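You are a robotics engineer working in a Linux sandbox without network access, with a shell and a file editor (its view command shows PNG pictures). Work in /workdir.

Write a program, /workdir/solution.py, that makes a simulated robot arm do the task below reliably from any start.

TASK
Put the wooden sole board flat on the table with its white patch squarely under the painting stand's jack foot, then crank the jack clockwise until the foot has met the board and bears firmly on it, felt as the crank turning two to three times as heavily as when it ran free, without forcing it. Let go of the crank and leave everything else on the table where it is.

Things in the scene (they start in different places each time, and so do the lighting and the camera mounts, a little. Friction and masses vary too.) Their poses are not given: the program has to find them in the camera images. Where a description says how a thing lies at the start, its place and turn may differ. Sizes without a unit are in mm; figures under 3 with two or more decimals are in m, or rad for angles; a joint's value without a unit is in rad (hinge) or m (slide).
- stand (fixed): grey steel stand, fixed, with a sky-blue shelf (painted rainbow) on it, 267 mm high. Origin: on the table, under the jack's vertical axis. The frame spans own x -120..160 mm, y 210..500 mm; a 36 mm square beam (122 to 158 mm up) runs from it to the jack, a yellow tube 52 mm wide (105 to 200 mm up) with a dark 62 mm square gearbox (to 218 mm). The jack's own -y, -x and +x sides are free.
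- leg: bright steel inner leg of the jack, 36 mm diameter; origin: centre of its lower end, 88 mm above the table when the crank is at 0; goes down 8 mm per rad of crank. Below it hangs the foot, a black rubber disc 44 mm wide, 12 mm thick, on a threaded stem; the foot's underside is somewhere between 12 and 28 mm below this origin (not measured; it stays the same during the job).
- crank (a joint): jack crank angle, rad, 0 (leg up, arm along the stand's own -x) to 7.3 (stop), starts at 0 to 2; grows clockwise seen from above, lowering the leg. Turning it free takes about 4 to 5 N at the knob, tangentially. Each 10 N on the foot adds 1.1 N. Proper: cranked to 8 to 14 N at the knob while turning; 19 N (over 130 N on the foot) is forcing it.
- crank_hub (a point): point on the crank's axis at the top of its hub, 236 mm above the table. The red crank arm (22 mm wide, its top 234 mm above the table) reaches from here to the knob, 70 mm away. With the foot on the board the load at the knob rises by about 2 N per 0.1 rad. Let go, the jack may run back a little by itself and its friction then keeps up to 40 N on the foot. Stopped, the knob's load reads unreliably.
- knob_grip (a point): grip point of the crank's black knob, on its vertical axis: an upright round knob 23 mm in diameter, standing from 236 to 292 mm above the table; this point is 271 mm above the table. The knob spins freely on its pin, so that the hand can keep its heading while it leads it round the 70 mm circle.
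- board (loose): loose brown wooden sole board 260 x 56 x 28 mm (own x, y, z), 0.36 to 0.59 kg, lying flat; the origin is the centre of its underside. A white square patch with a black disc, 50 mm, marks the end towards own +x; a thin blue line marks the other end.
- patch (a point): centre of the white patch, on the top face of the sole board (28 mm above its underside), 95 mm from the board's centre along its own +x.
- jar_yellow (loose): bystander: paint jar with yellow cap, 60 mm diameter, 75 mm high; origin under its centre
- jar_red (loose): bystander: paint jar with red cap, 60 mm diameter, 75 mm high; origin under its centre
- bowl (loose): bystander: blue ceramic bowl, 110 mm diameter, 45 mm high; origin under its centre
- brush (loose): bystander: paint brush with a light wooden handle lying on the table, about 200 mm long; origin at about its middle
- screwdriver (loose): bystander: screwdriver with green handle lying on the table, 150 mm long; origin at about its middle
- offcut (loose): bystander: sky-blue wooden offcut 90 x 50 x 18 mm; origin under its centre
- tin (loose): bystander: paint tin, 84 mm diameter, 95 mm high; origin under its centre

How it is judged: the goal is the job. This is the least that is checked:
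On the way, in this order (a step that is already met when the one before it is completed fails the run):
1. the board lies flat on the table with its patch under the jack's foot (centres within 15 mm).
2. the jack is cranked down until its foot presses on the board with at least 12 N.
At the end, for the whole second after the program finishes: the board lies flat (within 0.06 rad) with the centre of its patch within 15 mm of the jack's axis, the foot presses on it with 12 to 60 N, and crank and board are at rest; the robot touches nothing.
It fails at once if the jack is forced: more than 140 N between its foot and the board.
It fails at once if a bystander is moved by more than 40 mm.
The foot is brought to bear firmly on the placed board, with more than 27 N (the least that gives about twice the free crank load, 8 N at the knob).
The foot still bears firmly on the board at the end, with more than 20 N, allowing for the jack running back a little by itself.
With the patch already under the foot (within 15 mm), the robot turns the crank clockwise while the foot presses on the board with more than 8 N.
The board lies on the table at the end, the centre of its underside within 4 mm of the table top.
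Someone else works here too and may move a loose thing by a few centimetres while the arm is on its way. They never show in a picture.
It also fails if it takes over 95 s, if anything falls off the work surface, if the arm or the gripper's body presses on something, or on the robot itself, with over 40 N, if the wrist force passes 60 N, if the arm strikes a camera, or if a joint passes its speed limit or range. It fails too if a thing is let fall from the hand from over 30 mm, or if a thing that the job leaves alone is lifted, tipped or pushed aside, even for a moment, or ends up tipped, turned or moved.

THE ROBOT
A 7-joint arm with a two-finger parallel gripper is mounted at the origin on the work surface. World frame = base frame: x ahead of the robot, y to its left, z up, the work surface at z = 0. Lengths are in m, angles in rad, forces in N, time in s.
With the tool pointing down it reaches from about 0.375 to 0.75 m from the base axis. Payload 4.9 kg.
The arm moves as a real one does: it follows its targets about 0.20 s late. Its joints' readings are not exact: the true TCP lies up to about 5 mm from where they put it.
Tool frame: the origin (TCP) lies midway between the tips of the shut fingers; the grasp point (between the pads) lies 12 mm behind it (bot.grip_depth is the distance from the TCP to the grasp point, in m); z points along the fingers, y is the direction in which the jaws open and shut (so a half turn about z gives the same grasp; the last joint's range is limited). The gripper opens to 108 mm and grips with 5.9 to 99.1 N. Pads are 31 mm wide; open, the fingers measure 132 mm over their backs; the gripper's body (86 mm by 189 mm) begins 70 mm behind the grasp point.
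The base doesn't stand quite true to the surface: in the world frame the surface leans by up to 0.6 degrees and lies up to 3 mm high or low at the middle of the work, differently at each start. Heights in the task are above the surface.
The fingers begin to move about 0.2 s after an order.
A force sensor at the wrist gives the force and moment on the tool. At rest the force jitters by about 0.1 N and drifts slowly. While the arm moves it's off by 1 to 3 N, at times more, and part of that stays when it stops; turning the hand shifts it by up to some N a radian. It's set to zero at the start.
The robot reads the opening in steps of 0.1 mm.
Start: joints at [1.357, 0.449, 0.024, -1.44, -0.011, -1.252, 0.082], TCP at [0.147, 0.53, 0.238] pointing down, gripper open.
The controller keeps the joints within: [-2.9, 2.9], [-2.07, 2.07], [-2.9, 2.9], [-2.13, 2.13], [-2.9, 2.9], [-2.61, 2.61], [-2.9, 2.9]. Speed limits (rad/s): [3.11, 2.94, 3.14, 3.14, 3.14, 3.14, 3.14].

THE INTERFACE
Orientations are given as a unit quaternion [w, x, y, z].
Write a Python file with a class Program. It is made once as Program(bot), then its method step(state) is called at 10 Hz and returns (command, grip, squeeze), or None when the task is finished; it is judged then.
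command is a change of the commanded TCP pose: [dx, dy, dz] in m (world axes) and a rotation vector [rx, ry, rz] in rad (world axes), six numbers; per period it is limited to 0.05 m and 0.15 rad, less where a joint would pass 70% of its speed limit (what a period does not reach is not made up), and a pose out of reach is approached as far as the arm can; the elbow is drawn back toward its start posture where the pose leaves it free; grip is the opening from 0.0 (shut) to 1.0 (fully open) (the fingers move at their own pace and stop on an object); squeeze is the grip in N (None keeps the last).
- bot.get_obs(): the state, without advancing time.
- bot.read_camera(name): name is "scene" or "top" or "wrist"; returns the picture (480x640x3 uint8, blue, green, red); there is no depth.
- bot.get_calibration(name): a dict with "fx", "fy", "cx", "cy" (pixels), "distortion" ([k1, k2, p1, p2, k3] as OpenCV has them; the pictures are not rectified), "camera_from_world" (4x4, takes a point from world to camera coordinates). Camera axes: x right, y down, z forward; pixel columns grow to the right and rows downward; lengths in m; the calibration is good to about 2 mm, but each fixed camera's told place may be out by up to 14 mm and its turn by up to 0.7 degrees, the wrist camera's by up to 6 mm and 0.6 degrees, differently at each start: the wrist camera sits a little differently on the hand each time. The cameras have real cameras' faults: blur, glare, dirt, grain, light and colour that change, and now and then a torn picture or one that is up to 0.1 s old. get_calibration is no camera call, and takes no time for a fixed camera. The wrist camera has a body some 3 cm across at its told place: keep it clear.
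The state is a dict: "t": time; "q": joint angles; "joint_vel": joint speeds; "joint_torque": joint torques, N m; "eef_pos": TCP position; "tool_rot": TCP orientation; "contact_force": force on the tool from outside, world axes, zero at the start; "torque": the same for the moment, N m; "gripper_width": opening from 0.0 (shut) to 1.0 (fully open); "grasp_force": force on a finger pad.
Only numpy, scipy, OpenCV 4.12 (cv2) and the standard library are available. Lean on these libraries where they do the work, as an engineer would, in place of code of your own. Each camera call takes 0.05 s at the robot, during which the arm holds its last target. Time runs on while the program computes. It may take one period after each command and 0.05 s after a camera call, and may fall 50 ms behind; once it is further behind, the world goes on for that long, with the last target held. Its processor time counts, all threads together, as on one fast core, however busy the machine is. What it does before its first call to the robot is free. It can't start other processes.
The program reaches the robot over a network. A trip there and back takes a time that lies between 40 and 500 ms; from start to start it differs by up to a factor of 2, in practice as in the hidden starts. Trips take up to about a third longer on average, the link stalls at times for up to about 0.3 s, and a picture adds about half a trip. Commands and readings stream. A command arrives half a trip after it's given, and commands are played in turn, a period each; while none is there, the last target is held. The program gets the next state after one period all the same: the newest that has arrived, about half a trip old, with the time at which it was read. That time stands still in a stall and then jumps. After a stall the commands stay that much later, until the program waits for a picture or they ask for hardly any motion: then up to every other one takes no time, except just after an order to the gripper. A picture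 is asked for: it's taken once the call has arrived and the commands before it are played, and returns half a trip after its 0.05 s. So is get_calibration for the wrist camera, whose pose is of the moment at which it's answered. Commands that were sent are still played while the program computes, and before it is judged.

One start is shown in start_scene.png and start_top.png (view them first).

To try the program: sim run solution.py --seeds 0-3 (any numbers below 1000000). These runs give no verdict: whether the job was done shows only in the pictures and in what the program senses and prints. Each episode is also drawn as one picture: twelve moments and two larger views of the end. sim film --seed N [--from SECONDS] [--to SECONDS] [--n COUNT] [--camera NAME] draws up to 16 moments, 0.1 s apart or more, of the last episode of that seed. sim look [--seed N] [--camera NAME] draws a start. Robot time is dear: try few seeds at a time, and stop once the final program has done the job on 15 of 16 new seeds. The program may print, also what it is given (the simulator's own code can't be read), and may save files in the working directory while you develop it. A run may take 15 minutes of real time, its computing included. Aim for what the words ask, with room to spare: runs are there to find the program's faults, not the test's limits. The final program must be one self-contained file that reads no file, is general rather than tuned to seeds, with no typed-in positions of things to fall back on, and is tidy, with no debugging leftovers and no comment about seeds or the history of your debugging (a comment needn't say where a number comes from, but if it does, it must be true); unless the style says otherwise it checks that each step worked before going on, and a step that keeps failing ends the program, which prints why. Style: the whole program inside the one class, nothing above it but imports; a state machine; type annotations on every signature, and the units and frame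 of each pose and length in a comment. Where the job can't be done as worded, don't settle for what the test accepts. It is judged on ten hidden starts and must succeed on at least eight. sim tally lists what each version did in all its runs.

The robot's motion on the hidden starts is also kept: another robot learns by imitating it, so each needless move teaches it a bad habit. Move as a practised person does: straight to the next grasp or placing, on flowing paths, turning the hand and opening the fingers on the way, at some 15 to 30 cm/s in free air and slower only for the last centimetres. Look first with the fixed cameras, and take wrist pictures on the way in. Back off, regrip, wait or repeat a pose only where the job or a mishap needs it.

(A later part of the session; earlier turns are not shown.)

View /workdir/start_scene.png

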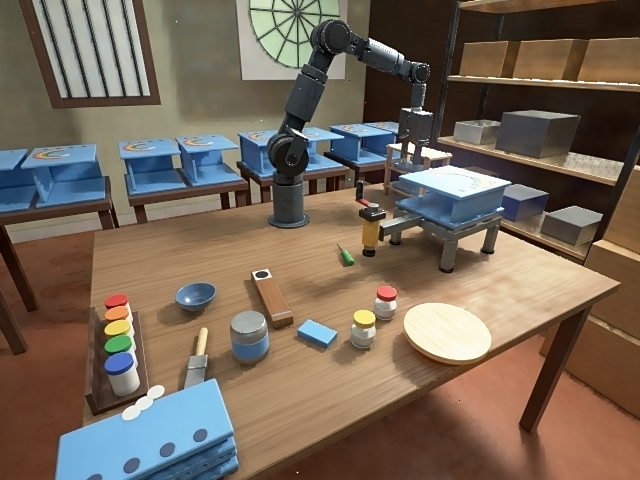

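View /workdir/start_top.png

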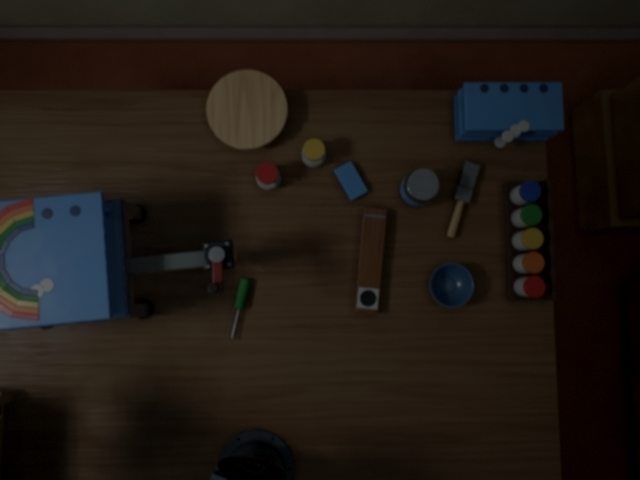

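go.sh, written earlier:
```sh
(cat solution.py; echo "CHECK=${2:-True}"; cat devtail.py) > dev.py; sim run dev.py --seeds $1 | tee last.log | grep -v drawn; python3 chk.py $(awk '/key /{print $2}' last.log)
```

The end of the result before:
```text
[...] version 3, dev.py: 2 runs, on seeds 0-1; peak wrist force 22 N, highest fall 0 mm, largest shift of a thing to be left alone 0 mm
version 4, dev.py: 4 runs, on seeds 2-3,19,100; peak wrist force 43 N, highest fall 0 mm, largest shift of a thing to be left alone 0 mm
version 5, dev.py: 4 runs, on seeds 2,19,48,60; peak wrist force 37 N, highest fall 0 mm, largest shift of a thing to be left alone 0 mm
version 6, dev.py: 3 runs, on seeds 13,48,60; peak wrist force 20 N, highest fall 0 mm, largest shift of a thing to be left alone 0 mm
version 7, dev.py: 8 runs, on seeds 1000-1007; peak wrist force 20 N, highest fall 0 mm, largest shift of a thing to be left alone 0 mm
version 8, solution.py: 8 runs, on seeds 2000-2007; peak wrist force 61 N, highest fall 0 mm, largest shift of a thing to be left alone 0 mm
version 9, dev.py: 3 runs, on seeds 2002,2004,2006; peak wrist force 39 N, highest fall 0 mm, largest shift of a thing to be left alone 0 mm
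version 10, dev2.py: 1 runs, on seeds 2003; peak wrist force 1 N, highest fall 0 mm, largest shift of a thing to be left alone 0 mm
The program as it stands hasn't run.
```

```bash
cd /workdir && sed -n 300,560p solution.py
```

```bash
cd /workdir && sed -n 560,800p solution.py; awk 'length>108' solution.py
```

```text
            load = force[1] * arm[0] - force[0] * arm[1]
            history.append((self.turned, load))
            if not self.holds(self.KNOB_WIDTH):
                self.jack[4] = np.arctan2(arm[1], arm[0])
                return (yield from self.look_for_knob_again())
            if load > self.LOAD_LIMIT or np.linalg.norm(force) > 35.0:
                yield self.pose_of(self.obs)
                yield from self.let_go()
                return self.give_up(f"the crank jams at {self.turned:.1f} rad")
            if self.turned > self.LAST_CONTACT + 0.6:
                break

            furthest = min(max(self.FIRST_CONTACT + 0.1, self.turned + self.LEAD),
                           max(self.LAST_CONTACT - 0.01, self.turned + self.STIFF_LEAD))
            earlier = [f for angle, f in history if 0.22 < self.turned - angle < 0.55]
            if earlier and self.turned > self.FIRST_CONTACT - 0.2:
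                free = float(np.median(earlier))
                wanted = free + (self.LOAD_RATIO - 1) * np.clip(free, 4.0, 4.2)
                if load > wanted - 0.4 and history[-2][1] > wanted - 1.5:
                    print(f"Knob load: {free:.1f} N running free, {load:.1f} N on the board.")
                    yield from self.wait(1)
                    return "let go"
                furthest = min(furthest, self.turned + self.SAG + (wanted - load) / self.LOAD_SLOPE)

            braking = np.sqrt(0.36 ** 2 + 5.0 * max(self.FIRST_CONTACT - 0.15 - commanded, 0.0))
            speed = min(speed + 0.4, braking, 1.6)
            commanded = np.clip(furthest, commanded - 0.02, commanded + speed * self.PERIOD)
            # The circle gives way to radial and vertical force, in m per N and period.
            centre[:2] += 4e-5 * (force[:2] @ arm) * arm
            centre[2] += 2e-5 * (force[2] - np.clip(force[2], -2.0, 2.0))
            knob = centre[:2] + self.CRANK_RADIUS * self.direction(zero - commanded)
            yield np.r_[knob, centre[2], self.target[3]]
        yield from self.let_go()
        return self.give_up("the foot doesn't come to bear on the board")

    def let_go(self) -> State:
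        yield from self.open_to(self.OPENING)
        yield from self.rise(0.06)
        return "end"

    # ------------------------------------------------------------------ motion

    def follow(self, route: Array, bump: float = BUMP, tolerance: float = 0.004) -> Motion:
        """Follows waypoints until the hand is within tolerance (m) of the last one.

        False if it doesn't get there, or stops because the force changed by over bump (N).
        """
        before = np.array(self.obs["contact_force"])
        poses = list(self.timed(route))
        for pose in poses + 15 * poses[-1:]:
            if np.linalg.norm(self.obs["contact_force"] - before) > bump:
                yield from 6 * [self.pose_of(self.obs)]
                return False
            if self.lag() < tolerance and np.allclose(self.target, poses[-1]):
                return True
            yield pose
        if self.lag() < 0.006:
            return True
        self.target = self.pose_of(self.obs)  # the controller dropped what it couldn't reach
        return False

    def rise(self, height: float) -> Motion:
        above = self.target + [0.0, 0.0, height, 0.0]
        route = np.array([self.waypoint(self.target), self.waypoint(above)])
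        return (yield from self.follow(route, np.inf, 0.01))

    def wait(self, periods: int) -> Generator[Array, None, None]:
        for _ in range(periods):
            yield self.target

    def lower_to_table(self) -> Motion:
        """Lowers the board until the table takes its weight, at the last 2.3 mm ahead of the hand."""
        hanging = self.obs["contact_force"][2]
        for _ in range(60):
            lowest = min(self.grip_z + 0.001, self.obs["eef_pos"][2] - 0.0023)
            yield np.r_[self.target[:2], max(self.target[2] - 0.0015, lowest), self.target[3]]
            if self.obs["contact_force"][2] - hanging > 2.5:
                yield np.r_[self.target[:2], self.obs["eef_pos"][2], self.target[3]]
                return True
        return False

    def shut_on(self, width: float) -> Motion:
        """Shuts the fingers; True once they grip a thing of this width (m)."""
        self.opening = 0.0
        for _ in range(25):
            yield self.target
            if self.holds(width) and self.obs["grasp_force"] > 0.5 * self.squeeze:
                return True
        return False

    def open_to(self, opening: float) -> Generator[Array, None, None]:
        """Opens the fingers (m) and waits until they are well clear of what they held."""
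        clear = min(self.gap() + 0.010, opening - 0.002)
        self.opening = opening
        for _ in range(20):
            yield self.target
            if self.gap() > clear:
                return

    def gap(self) -> float:
        return self.obs["gripper_width"] * self.FULL_OPENING

    def holds(self, width: float) -> bool:
        return abs(self.gap() - width) < 0.005

    def lag(self) -> float:
        """How far the hand is behind its target, m."""
        error = self.target - self.pose_of(self.obs)
        error[3] = self.wrap(error[3])
        return float(np.linalg.norm(error * self.METRIC))

    def patch_in_hand(self) -> Array:
        """World x, y of the patch of the board between the fingers."""
        pose = self.pose_of(self.obs)
        return pose[:2] - self.hold * self.direction(pose[3])

    def waypoint(self, pose: Array, speed: float = FAST, corner: float = 0.0) -> Array:
        return np.r_[pose, speed, corner]

    def way_back(self, route: Array) -> Array:
        """The part of a route that has been followed, in reverse and at a gentler pace."""
        poses = self.rounded(route, 0.02)[0][:, :4]
        here = np.argmin(np.linalg.norm((poses - self.target) * self.METRIC, axis=1))
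        passed = poses[:max(here, 1)][::-1]
        return np.array([self.waypoint(pose, 0.15, 0.01) for pose in (self.target, *passed)])

    def rounded(self, route: Array, spacing: float) -> tuple[Array, float]:
        """Evenly spaced [pose, speed] rows along a route with rounded corners, and its length."""
        legs = np.linalg.norm(np.diff(route[:, :4], axis=0) * self.METRIC, axis=1) + 1e-9
        u = np.linspace(0.0, 1.0, 25)[:, None]
        rows = [np.r_[route[0, :4], route[1, 4]]]
        for i in range(1, len(route) - 1):
            here = route[i, :4]
            enter = here + (route[i - 1, :4] - here) * min(route[i, 5] / legs[i - 1], 0.5)
            leave = here + (route[i + 1, :4] - here) * min(route[i, 5] / legs[i], 0.5)
            curve = (1 - u) ** 2 * enter + 2 * u * (1 - u) * here + u ** 2 * leave
            rows.append(np.c_[curve, (1 - u) * route[i, 4] + u * route[i + 1, 4]])
        line = np.vstack(rows + [route[-1, :5]])
        steps = np.linalg.norm(np.diff(line[:, :4], axis=0) * self.METRIC, axis=1)
        along = np.r_[0.0, steps.cumsum()]
        marks = np.linspace(0.0, along[-1], int(along[-1] / spacing) + 3)
        return np.column_stack([np.interp(marks, along, column) for column in line.T]), along[-1]

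    def timed(self, route: Array) -> Array:
        """One pose per period along a route, within the speeds and the acceleration."""
        line, length = self.rounded(route, 0.003)
        if length < 1e-4:
            return route[-1:, :4]
        ds = length / (len(line) - 1)
        bend = np.linalg.norm(np.diff(line[:, :4], 2, axis=0) * self.METRIC, axis=1) / ds ** 2
        square = np.r_[0.0, np.minimum(line[1:-1, 4] ** 2, self.ACCELERATION / (bend + 1e-6)), 0.0]
        gain = 2 * self.ACCELERATION * ds * np.arange(len(line))
        square = np.minimum.accumulate(square - gain) + gain
        square = np.minimum.accumulate((square + gain)[::-1])[::-1] - gain
        speed = np.sqrt(np.maximum(square, 0.0))
        times = np.r_[0.0, np.cumsum(2 * ds / (speed[1:] + speed[:-1]))]
        ticks = np.linspace(0.0, times[-1], int(np.ceil(times[-1] / self.PERIOD)) + 1)[1:]
        return np.column_stack([np.interp(ticks, times, column) for column in line[:, :4].T])

    # ---------------------------------------------------------------- planning

    def plan_high_route(self, goal: Array) -> Array:
        """Up past the stand's shelf and across to a pose, round the arm's own base."""
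        routes = []
        for lead, bulge in product((0.0, 0.08, 0.16, 0.3), (0.0, 0.04, 0.08)):
            top = self.target + lead * (goal - self.target)
            top[2] = goal[2]
            middle = (top + goal) / 2
            middle[:2] += bulge * self.unit(middle[:2])
            routes.append(np.array([self.waypoint(self.target), self.waypoint(top, corner=0.1),
                                    self.waypoint(middle, corner=0.3), self.waypoint(goal)]))
        return self.cheapest(routes, self.hand_boxes(self.opening), self.stand_posts(), 0.04)

    def plan_board_look(self) -> Array:
        """Past the jack and down to where the wrist camera sees the whole board."""
        spot = self.board[:2] + 0.048 * self.direction(self.board[3])
        away = self.unit(spot - self.jack[:2])
        routes = []
        for aside, level in product((0.0, 0.03, 0.06), (0.0, 0.3, 0.6, 1.0)):
            goal = np.r_[spot + aside * away, self.BOARD_LOOK_Z, self.board[3]]
            corner = self.target + max(level, 0.01) * (goal - self.target)
            corner[2] = max(self.target[2], goal[2])
            routes.append(np.array([self.waypoint(self.target), self.waypoint(corner, corner=0.12),
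                                    self.waypoint(goal)]))
        return self.cheapest(routes, self.hand_boxes(self.FULL_OPENING), self.stand_posts(), 0.03)

    def plan_grasp(self) -> tuple[Array, float]:
        """The route to the grasp with the most room, and the opening (m) to come with.

        Close to the jack the hand stands off to one side and the fingers draw the board to it.
        """
        along, across = self.direction(self.board[3]), self.direction(self.board[3] + np.pi / 2)
        stand = self.stand_posts()
        things = np.vstack([self.bystanders, self.near_board])
        options = []
        for hold, aside in product((0.098, 0.108, 0.118, 0.128), (0.0, -0.016, 0.016)):
            opening = self.OPENING + 2 * abs(aside)
            grasp = np.r_[self.board[:2] + hold * along + aside * across,
                          self.board[2] + self.GRASP_Z, self.board[3]]
            route = np.array([self.waypoint(self.target),
                              self.waypoint(grasp + [0.0, 0.0, 0.060, 0.0], corner=0.03),
                              self.waypoint(grasp + [0.0, 0.0, 0.020, 0.0], 0.15),
                              self.waypoint(grasp, self.SLOW)])
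            hand = self.hand_boxes(opening)
            cost = (self.cost(route, hand, stand, 0.02) + self.cost(route, hand, things, 0.012)
                    + 15 * max(0.118 - hold, 0.3 * (hold - 0.118)) + 35 * abs(aside))
            if aside:
                cost += self.crowding(grasp[None], self.board_box(hold), things, 0.005)
            options.append((cost, route, opening))
        return options[int(np.argmin([option[0] for option in options]))][1:]

    def plan_carry(self) -> Array | None:
        """Chooses how the board is to lie, the side it slides in from, and the way there."""
        boxes = np.vstack([self.hand_boxes(self.BOARD_WIDTH), self.board_box(self.hold)])
        posts = np.vstack([self.stand_posts(), self.bystanders, self.near_jack])
        nearby = posts[np.linalg.norm(posts[:, :2] - self.jack[:2], axis=1) < 0.38]
        low, high = self.grip_z + self.SLIDE_LIFT, self.grip_z + self.CARRY_LIFT

        def overreach(pose: np.ndarray) -> float:
            """Penalty (m) for a twisted wrist, or a far end among the things beyond the arm's reach."""
            far_end = pose[:2] + (0.225 - self.hold) * self.direction(pose[3])
            twist = abs(pose[3] - np.arctan2(pose[1], pose[0]))
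            if twist > self.MOST_TWIST:
                return 1e6
            return 30 * max(np.linalg.norm(far_end) - 0.77, 0.0) + max(twist - self.EASY_TWIST, 0.0)

        # The patch goes a little off centre only to spare a bystander beside the foot.
        offsets = ((0.0, 0.0), (0.005, 0.0), (0.0, 0.005), (0.0, -0.005))  # hand frame, m
        options = []
        for turn, offset in product(np.radians(np.arange(-200, 31, 5)), offsets):
            heading = self.jack[3] + turn
            from_axis = np.array([offset[0] + self.hold, offset[1], 0.0])
            placed = np.r_[self.placed(from_axis, np.r_[self.jack[:2], low], heading), heading]
            cost = self.crowding(placed[None], boxes, nearby, 0.02) + overreach(placed)
            options.append((cost + 0.1 * abs(turn + np.pi / 2) + 0.8 * any(offset), placed))
        options.sort(key=self.first_of)

        entries = []
        sides, slides = np.radians([-70, -35, 0, 35, 70]), (0.07, 0.085)  # off the board's axis; m
        for (cost, placed), side, slide in product(options[:12], sides, slides):
            entry = placed + np.r_[slide * self.direction(placed[3] + side), 0.0, 0.0]
            above = np.r_[entry[:2], high, entry[3]]
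            route = np.array([self.waypoint(pose) for pose in (above, entry, placed)])
            cost += self.cost(route, boxes, nearby, 0.02) + overreach(entry)
            entries.append((cost + np.linalg.norm((above - self.target) * self.METRIC), entry, placed))
        _, entry, placed = min(entries, key=self.first_of)

        routes = []
        for lead, bulge in product((0.0, 0.15, 0.3), (0.0, 0.04, 0.08, 0.14)):
            lifted = self.target.copy()
            above = entry + lead * (self.target - entry)
            lifted[2] = above[2] = high
            middle = (lifted + above) / 2
            for pose, share in ((lifted, 0.3), (middle, 1.0)):
                pose[:2] += share * bulge * self.unit(pose[:2] - self.jack[:2])
            routes.append(np.array([
                self.waypoint(self.target), self.waypoint(lifted, corner=0.045),
                self.waypoint(middle, corner=0.2), self.waypoint(above, corner=0.045),
                self.waypoint(entry, 0.2, 0.02), self.waypoint(placed, 0.09)]))
        route = self.cheapest(routes, boxes, posts, 0.02)
        way_in = self.rounded(route[-3:], 0.01)[0][:, :4]
```

```text
        way_in = self.rounded(route[-3:], 0.01)[0][:, :4]
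        whole_way = self.rounded(route, 0.01)[0][:, :4]
        room = min(self.rooms(way_in, boxes, nearby).min(),
                   self.rooms(whole_way, boxes, self.stand_posts()).min())
        return route if room > -0.003 else None

    def plan_crank_attitude(self) -> tuple[float, float]:
        """Heading and lean (rad) with which the arm reaches all round the crank's circle.

        For a distant jack the hand leans outwards about its jaw axis, which keeps the pads
        square on the knob, and turns just enough for that lean to gain the reach.
        """
        outwards = np.arctan2(self.jack[1], self.jack[0])
        turn = np.clip(self.target[3] - outwards, -self.EASY_TWIST, self.EASY_TWIST)
        lacking = np.linalg.norm(self.jack[:2]) + self.CRANK_RADIUS - self.CRANK_REACH
        if lacking <= 0.0:
            return outwards + turn, 0.0
        least_share = min(lacking / self.WRIST_TO_TCP / 0.2, 0.64)
        if abs(np.cos(turn)) < least_share:
            turn = np.copysign(np.arccos(np.copysign(least_share, np.cos(turn))), turn)
        return outwards + turn, lacking / self.WRIST_TO_TCP / np.cos(turn)

    def plan_knob_approach(self, heading: float) -> Array:
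        """Off the board, up beside the jack and in to the knob."""
        knob = self.jack[:2] + self.CRANK_RADIUS * self.direction(self.jack[4])
        grip = np.r_[knob, self.jack[2] + self.KNOB_Z - self.bot.grip_depth, heading]
        back = self.direction(self.target[3])
        routes = []
        for retreat, over, short in product((0.0, 0.015, 0.035), (0.02, 0.065), (0.0, 0.04)):
            clear = self.target + [0.0, 0.0, 0.04, 0.0]
            top = np.r_[self.target[:2] + retreat * back, grip[2] + over, self.target[3]]
            before = grip + np.r_[short * self.direction(heading), over, 0.0]
            rising = [self.waypoint(clear, corner=0.02), self.waypoint(top, corner=0.05)]
            routes.append(np.array([self.waypoint(self.target)]
                                   + (rising if self.target[2] < grip[2] else [])
                                   + [self.waypoint(before, corner=0.03), self.waypoint(grip, 0.1)]))
        return self.cheapest(routes, self.hand_boxes(self.OPENING), self.stand_posts(), 0.022)

    def cheapest(self, routes: list[Array], boxes: Array, posts: Array, margin: float) -> Array:
        return routes[int(np.argmin([self.cost(route, boxes, posts, margin) for route in routes]))]

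    def cost(self, route: Array, boxes: Array, posts: Array, margin: float) -> float:
        """A route's length, plus penalties (m) for passing close and for leaving the reach."""
        line, length = self.rounded(route, 0.015)
        radius = np.linalg.norm(line[:, :2], axis=1)
        outside = max(self.REACH[0] - radius.min(), radius.max() - self.REACH[1], 0.0)
        return length + 10 * outside + self.crowding(line[:, :4], boxes, posts, margin)

    def crowding(self, poses: Array, boxes: Array, posts: Array, margin: float) -> float:
        """Penalty (m) for each group of posts that the boxes come closer to than margin (m)."""
        shortfall = np.maximum(1 - self.rooms(poses, boxes, posts) / margin, 0.0)
        return float(np.sum(0.3 * shortfall ** 2 + 1.5 * shortfall ** 6))

    @staticmethod
    def rooms(poses: Array, boxes: Array, posts: Array) -> Array:
        """The least gap (m) between each group of posts and the boxes at any of the poses."""
        dx, dy = posts[:, 0] - poses[:, :1], posts[:, 1] - poses[:, 1:2]
        cos, sin = np.cos(poses[:, 3:4]), np.sin(poses[:, 3:4])
        near, post = np.nonzero(dx * dx + dy * dy < 0.25 ** 2)
        x, y = (cos * dx + sin * dy)[near, post], (cos * dy - sin * dx)[near, post]
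        low, high = posts[post, 3] - poses[near, 2], posts[post, 4] - poses[near, 2]
        least = np.ones(int(posts[:, 5].max(initial=0)) + 1)
        for x0, x1, y0, y1, z0, z1 in boxes:
            out_x, out_y = np.maximum(x0 - x, x - x1), np.maximum(y0 - y, y - y1)
            beside = (np.hypot(np.maximum(out_x, 0), np.maximum(out_y, 0))
                      + np.minimum(np.maximum(out_x, out_y), 0) - posts[post, 2])
            room = np.maximum(beside, np.maximum(low - z1, z0 - high))
            np.minimum.at(least, posts[post, 5].astype(int), room)
        return least

    @staticmethod
    def hand_boxes(opening: float) -> Array:
        """Fingers, body, bracket, wrist and camera: [x0, x1, y0, y1, z0, z1], hand frame, m."""
        pad, back = opening / 2, opening / 2 + 0.012
        return np.array([[-0.016, 0.016, pad, back, 0.0, 0.082],
                         [-0.016, 0.016, -back, -pad, 0.0, 0.082],
                         [-0.030, 0.030, -0.095, 0.095, 0.082, 0.205],
                         [-0.063, -0.030, -0.020, 0.020, 0.075, 0.135],
                         [-0.035, 0.035, -0.035, 0.035, 0.205, 0.400],
                         [0.040, 0.098, -0.020, 0.020, 0.170, 0.210]])

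    def board_box(self, hold: float) -> Array:
        """The board as a box in the hand frame, held hold (m) from its patch."""
        centre, half = self.PATCH_TO_CENTRE - hold, self.BOARD_WIDTH / 2
        return np.array([[centre - self.BOARD_HALF_LENGTH, centre + self.BOARD_HALF_LENGTH,
                          -half, half, -self.GRASP_Z, self.BOARD_TOP - self.GRASP_Z]])

    def stand_posts(self) -> Array:
        """The stand, jack and crank as posts; the tables are in mm, in their own frames."""
        foot = 60 - 8 * self.crank_angle(self.jack)
        stand = [(0, 0, 22, foot, 105, 0), (0, 0, 26, 105, 200, 1), (0, 0, 31, 200, 222, 2)]
        stand += [(x, y, 8, 200, 222, 2) for x, y in product((-23, 23), repeat=2)]
        stand += [(0, y, 20, 122, 158, 3) for y in range(40, 220, 20)]
        stand += [(x, 30, 8, 105, 175, 3) for x in (-24, 24)]  # the beam's flange
        stand += [(x, y, 30, 0, 267, 4) for x in range(-100, 141, 30) for y in (230, 480)]
        stand += [(x, y, 30, 0, 267, 4) for x in (-100, 140) for y in range(260, 480, 30)]
        crank = [(x, 0, 14, 222, 236, 5) for x in range(0, 71, 14)] + [(70, 0, 12, 236, 292, 6)]
        parts = []
        for table, heading in ((stand, self.jack[3]), (crank, self.jack[4])):
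            posts = np.array(table, float) / [1000, 1000, 1000, 1000, 1000, 1]
            posts[:, :2] = self.placed(posts[:, :3], np.r_[self.jack[:2], 0.0], heading)[:, :2]
            parts.append(posts)
        return np.vstack(parts)

    def crank_angle(self, jack: Array) -> float:
        """Clockwise from the stand's own -x, within half a turn of the angle last known."""
        return self.turned + self.wrap(jack[3] + np.pi - jack[4] - self.turned)

    # ------------------------------------------------------------------ vision

    def take_view(self, name: str) -> View:
        picture = self.bot.read_camera(name)
        if name == "wrist":
            calibration = self.wrist_calibration
            camera_from_world = np.linalg.inv(
                self.world_from_tool(self.bot.get_obs()) @ self.tool_from_camera)
        else:
            calibration = self.bot.get_calibration(name)
            camera_from_world = calibration["camera_from_world"]
        lens = self.lens(calibration)
        if np.any(calibration["distortion"]):
            picture = cv2.undistort(picture, lens, np.asarray(calibration["distortion"]))
        return cv2.GaussianBlur(picture.astype(np.float32), (0, 0), 0.7), lens @ camera_from_world[:3]

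    def calibrate_wrist(self, view: View) -> None:
        """Corrects the wrist camera's mount from the outline of the fully open hand."""
        sides = [((15.1, 66.6, -55), (15.1, 64.9, -6), 10), ((15.1, 62, 0), (15.1, 58, 0), 4),
                 ((10, 54.8, 0), (-8, 54.8, 0), 7), ((-15.1, 54.8, -4), (-15.1, 54.8, -16), 4)]
        mirror = np.array([1, -1, 1])
        sides += [(mirror * b, mirror * a, count) for a, b, count in sides]
        sides += [((25.9, 18, -100), (25.9, -18, -100), 10)]  # all in mm, tool frame
        edges = np.vstack([self.line_edge(a, b, count, self.BLUE) for a, b, count in sides])
        lens, told = self.lens(self.wrist_calibration), self.tool_from_camera

        def mount(error: np.ndarray) -> np.ndarray:
            result = told.copy()
            result[:3, :3] = Rotation.from_rotvec(error[3:]).as_matrix() @ told[:3, :3]
            result[:3, 3] += error[:3]
            return result

        def pixels(error: np.ndarray, points: np.ndarray) -> np.ndarray:
            return self.project(lens @ np.linalg.inv(mount(error))[:3], points)

        spread = np.repeat([0.003, 0.005], 3)  # m and rad
        fits = [self.fit_edges(view[0], edges, pixels, np.zeros(6), spread, (10, 4, 2),
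                               np.r_[x, np.zeros(5)]) for x in (-0.004, 0.0, 0.004)]
        share, error = max(fits, key=self.first_of)
        if share > 0.7 and np.all(np.abs(error) < 3 * spread):
            self.tool_from_camera = mount(error)

    def find_jack(self, view: View, guess: Array | None = None) -> Array | None:
        """A pale hub on a dark gearbox with a red arm and a grey beam; near a guess if given."""
        turns = np.radians(np.arange(0, 360, 3))
        hub = self.grid((-8, 0, 8), (-8, 0, 8), 236)  # mm, in the crank's and the stand's frames
        arm = self.grid(range(23, 48, 4), (-5, 0, 5), 234)
        arm_sides = self.grid(range(23, 48, 4), (-18, 18), 234)
        gearbox = np.vstack([self.grid((-25, 25), (-10, 0, 10), 218),
                             self.grid((-10, 0, 10), (-25, 25), 218)])
        beam = self.grid((-11, 0, 11), range(70, 190, 12), 158)
        beam_sides = self.grid((-30, 30), range(70, 190, 12), 158)
        best, jack = 0.0, None
        for spot in self.find_discs(view, self.HUB_Z, 0.017, 0.027, self.BRIGHT, 30, guess)[:, :2]:
            is_arm = self.contrast(view, spot, turns, arm, np.vstack([arm_sides, hub]), self.RED)
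            is_stand = (self.contrast(view, spot, turns, beam, beam_sides, self.BLUE)
                        + self.contrast(view, spot, turns, hub, gearbox, self.BRIGHT))
            crank_heading = turns[is_arm.argmax()]
            possible = np.abs(self.wrap(turns + np.pi - crank_heading - self.turned)) < 1.3
            stand = np.argmax(is_stand * possible)
            score = is_arm.max() * is_stand[stand] / 2
            if score > best:
                best, jack = score, np.r_[spot, 0.0, self.wrap(turns[stand]), crank_heading]
        if best < (0.5 if guess is None else 0.3):
            return None
        return jack if guess is None else self.fit_jack(view, jack)

    def fit_jack(self, view: View, rough: Array) -> Array | None:
        """Lays the outlines of hub, gearbox, bolts, beam, arm and knob (mm, own frames) on a view."""
        stand = np.vstack(
            [self.ring_edge((0, 0, 236), 17, 32, self.BRIGHT), self.box_edge(0, 31, 31, 216, 6, self.BLUE),
             self.line_edge((18, 60, 158), (18, 180, 158), 8, self.BLUE),
             self.line_edge((-18, 180, 158), (-18, 60, 158), 8, self.BLUE)]
            + [self.ring_edge((x, y, 222), 4, 6, self.BRIGHT) for x, y in product((-23, 23), repeat=2)])
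        crank = np.vstack([self.line_edge((22, -11, 232), (50, -11, 232), 8, self.RED),
                           self.line_edge((50, 11, 232), (22, 11, 232), 8, self.RED),
                           self.ring_edge((70, 0, 291), 11.5, 16, -self.BRIGHT)])

        def pixels(jack: np.ndarray, points: np.ndarray) -> np.ndarray:
            return self.project(view[1], np.vstack([self.placed(points[:len(stand)], jack[:3], jack[3]),
                                                    self.placed(points[len(stand):], jack[:3], jack[4])]))

        spread = np.array([0.01, 0.01, 0.002, 0.1, 0.1])
        share, jack = self.fit_edges(view[0], np.vstack([stand, crank]), pixels, rough, spread, (5, 3, 2))
        return jack if share > 0.45 else None

    def find_board(self, view: View, guess: Array | None = None, refine: bool = True) -> Array | None:
        """A black disc on a white square, with a blue line at the board's other end."""
        turns = np.radians(np.arange(0, 360, 1.5))
        disc = self.grid((-9, 0, 9), (-9, 0, 9), 28)  # mm from the patch, x towards the line
        white = self.grid((-20, 20), (-20, 20), 28)
        wood = self.grid((35, 50, 80, 120), (-18, 0, 18), 28)
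        across = range(-20, 21, 8)
        best, board = 0.0, None
        for spot in self.find_discs(view, self.BOARD_TOP, 0.020, 0.027, -self.BRIGHT, 8, guess)[:, :2]:
            is_patch = (self.contrast(view, spot, turns, white, disc, self.BRIGHT)
                        + self.contrast(view, spot, turns, white, wood, self.BLUE + self.BRIGHT))
            is_line = np.max([self.contrast(view, spot, turns, self.grid([x], across, 28),
                                            self.grid((x - 9, x + 9), across, 28), self.BLUE)
                              for x in range(201, 214, 3)], axis=0)
            score = (is_patch + is_line) / 3
            if score.max() > best:
                best, board = score.max(), np.r_[spot, 0.0, self.wrap(turns[score.argmax()])]
        if best < (0.7 if refine else 0.5):
            return None
        return self.fit_board(view, board) if refine and guess is not None else board

    def fit_board(self, view: View, rough: Array) -> Array | None:
        """Lays the outlines of disc, square and line (mm from the patch) on a view."""
        line = 1000 * self.PATCH_TO_LINE
        edges = np.vstack([self.ring_edge((0, 0, 28), 20.5, 24, -self.BRIGHT),
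                           self.box_edge(0, 26, 26, 28, 5, self.BLUE + self.BRIGHT),
                           self.box_edge(line, 2.5, 26, 28, 8, self.BLUE)])

        def pixels(board: np.ndarray, points: np.ndarray) -> np.ndarray:
            return self.project(view[1], self.placed(points, board[:3], board[3]))

        spread = np.array([0.01, 0.01, 0.006, 0.1])
        share, board = self.fit_edges(view[0], edges, pixels, rough, spread, (7, 3, 2))
        return board if share > 0.6 else None

    def measure_hold(self) -> float | None:
        """How far (m) the TCP is from the patch, by the blue line ahead of the fingers."""
        ahead = np.arange(45.0, 145.0, 0.5)  # mm, hand frame
        strip = self.grid(ahead, range(-18, 19, 3), 1000 * (self.BOARD_TOP - self.GRASP_Z))
        for _ in range(self.TRIES):
            view = self.take_view("wrist")
            pose = self.pose_of(self.bot.get_obs())
            colours = self.sample(view, self.placed(strip, pose[:3], pose[3]))
            blue = np.median((colours @ self.BLUE).reshape(len(ahead), -1), axis=1)
            blue = np.convolve(blue, np.ones(7) / 7, "same")
            ridge = blue[16:-16] - np.maximum(blue[:-32], blue[32:])
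            if ridge.max() > 10.0:
```

```bash
cd /workdir && python3 - <<'E'
s=open('solution.py').read()
a='''"""Lowers the board until the table takes its weight, at the last 2.3 mm ahead of the hand."""'''
b='''"""Lowers the board until the table takes its weight.

        From the height of the grasp down, the command stays only just below the hand.
        """'''
assert a in s
open('solution.py','w').write(s.replace(a,b))
E
bash go.sh 2002,2003,2004 True
```

```text
seed 2002: ran (32.98 s, 0.35 s of it while the program computed)
  peaks (forces smoothed over 0.04 s; joint_speed as a share of its limit): {'wrist_N': 14.92, 'joint_speed': 0.34}
  printed:
    key 79326
    Knob load: 3.8 N running free, 9.6 N on the board.
    look at jack@0.0 | look at board@3.4 | reach for board@5.9 | grip board@7.6 | hold=0.1194 | carry board@8.2 | set board down@12.3 | hold=0.1194 | grip knob@14.4 | crank@18.2 | let go@27.6 | end@29.1
    jack [ 0.4923  0.0332 -0.0014 -0.3677  1.3893] end angle 5.86 board [ 0.3892 -0.3279  0.0024 -0.4367] hold 0.1194 aim [-0.  0.]
seed 2003: ran (33.24 s, 0.42 s of it while the program computed)
  peaks (forces smoothed over 0.04 s; joint_speed as a share of its limit): {'wrist_N': 13.07, 'joint_speed': 0.34}
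  printed:
    key 85847
    Knob load: 3.4 N running free, 8.7 N on the board.
    look at jack@0.0 | look at board@3.6 | reach for board@6.7 | grip board@8.5 | hold=0.1187 | carry board@9.0 | set board down@13.5 | hold=0.1186 | grip knob@15.5 | crank@19.5 | let go@28.3 | end@29.7
    jack [ 0.6211  0.1696 -0.0049  0.434   1.5975] end angle 5.86 board [ 0.3761 -0.3955 -0.0013 -0.0457] hold 0.1186 aim [0. 0.]
seed 2004: ran (32.27 s, 0.41 s of it while the program computed)
  peaks (forces smoothed over 0.04 s; joint_speed as a share of its limit): {'wrist_N': 16.36, 'joint_speed': 0.33}; upsets: ['board was moved 35 mm at 5.7 s']
  printed:
    key 65418
    Knob load: 3.5 N running free, 9.9 N on the board.
    look at jack@0.0 | look at board@4.2 | reach for board@6.6 | grip board@8.5 | hold=0.1198 | carry board@9.1 | set board down@12.9 | hold=0.1199 | grip knob@14.7 | crank@18.6 | let go@27.3 | end@28.6
    jack [ 0.5022 -0.0026 -0.0018  0.1084  2.0595] end angle 6.00 board [ 0.498  -0.2954  0.0024 -0.207 ] hold 0.1199 aim [0. 0.]
3 run
79326 loads [3.7 3.8 3.4 3.8 4.1 3.8 3.6 3.8 4.9 5.9 6.9 7.5 8.1 8.8 9.6 9.5 9.8 9.6 9.5 9.1] maxrad 5.1 maxz 8.0 end 5.87
    [1.8, 2.2, 1.5, 0.7, 5.3, 14.0, 1.7, 10.8, 12.7, 2.0]
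85847 loads [3.4 3.5 3.7 3.2 3.  3.4 3.2 3.6 3.7 4.7 5.5 6.1 6.9 7.8 8.2 8.6 8.7 8.7 8.8 8.9] maxrad 6.3 maxz 11.1 end 5.89
    [1.9, 1.7, 1.8, 0.8, 6.0, 8.3, 2.4, 13.0, 12.1, 1.7]
65418 loads [ 3.4  3.7  3.3  3.4  3.6  3.1  3.7  4.2  4.   4.2  5.2  5.5  6.1  6.6  7.   8.6  9.9 11.  11.9 12.3] maxrad 4.1 maxz 6.2 end 6.01
    [2.3, 1.8, 1.6, 0.7, 6.1, 17.1, 4.8, 10.0, 12.7, 1.9]
```

View /workdir/m.png

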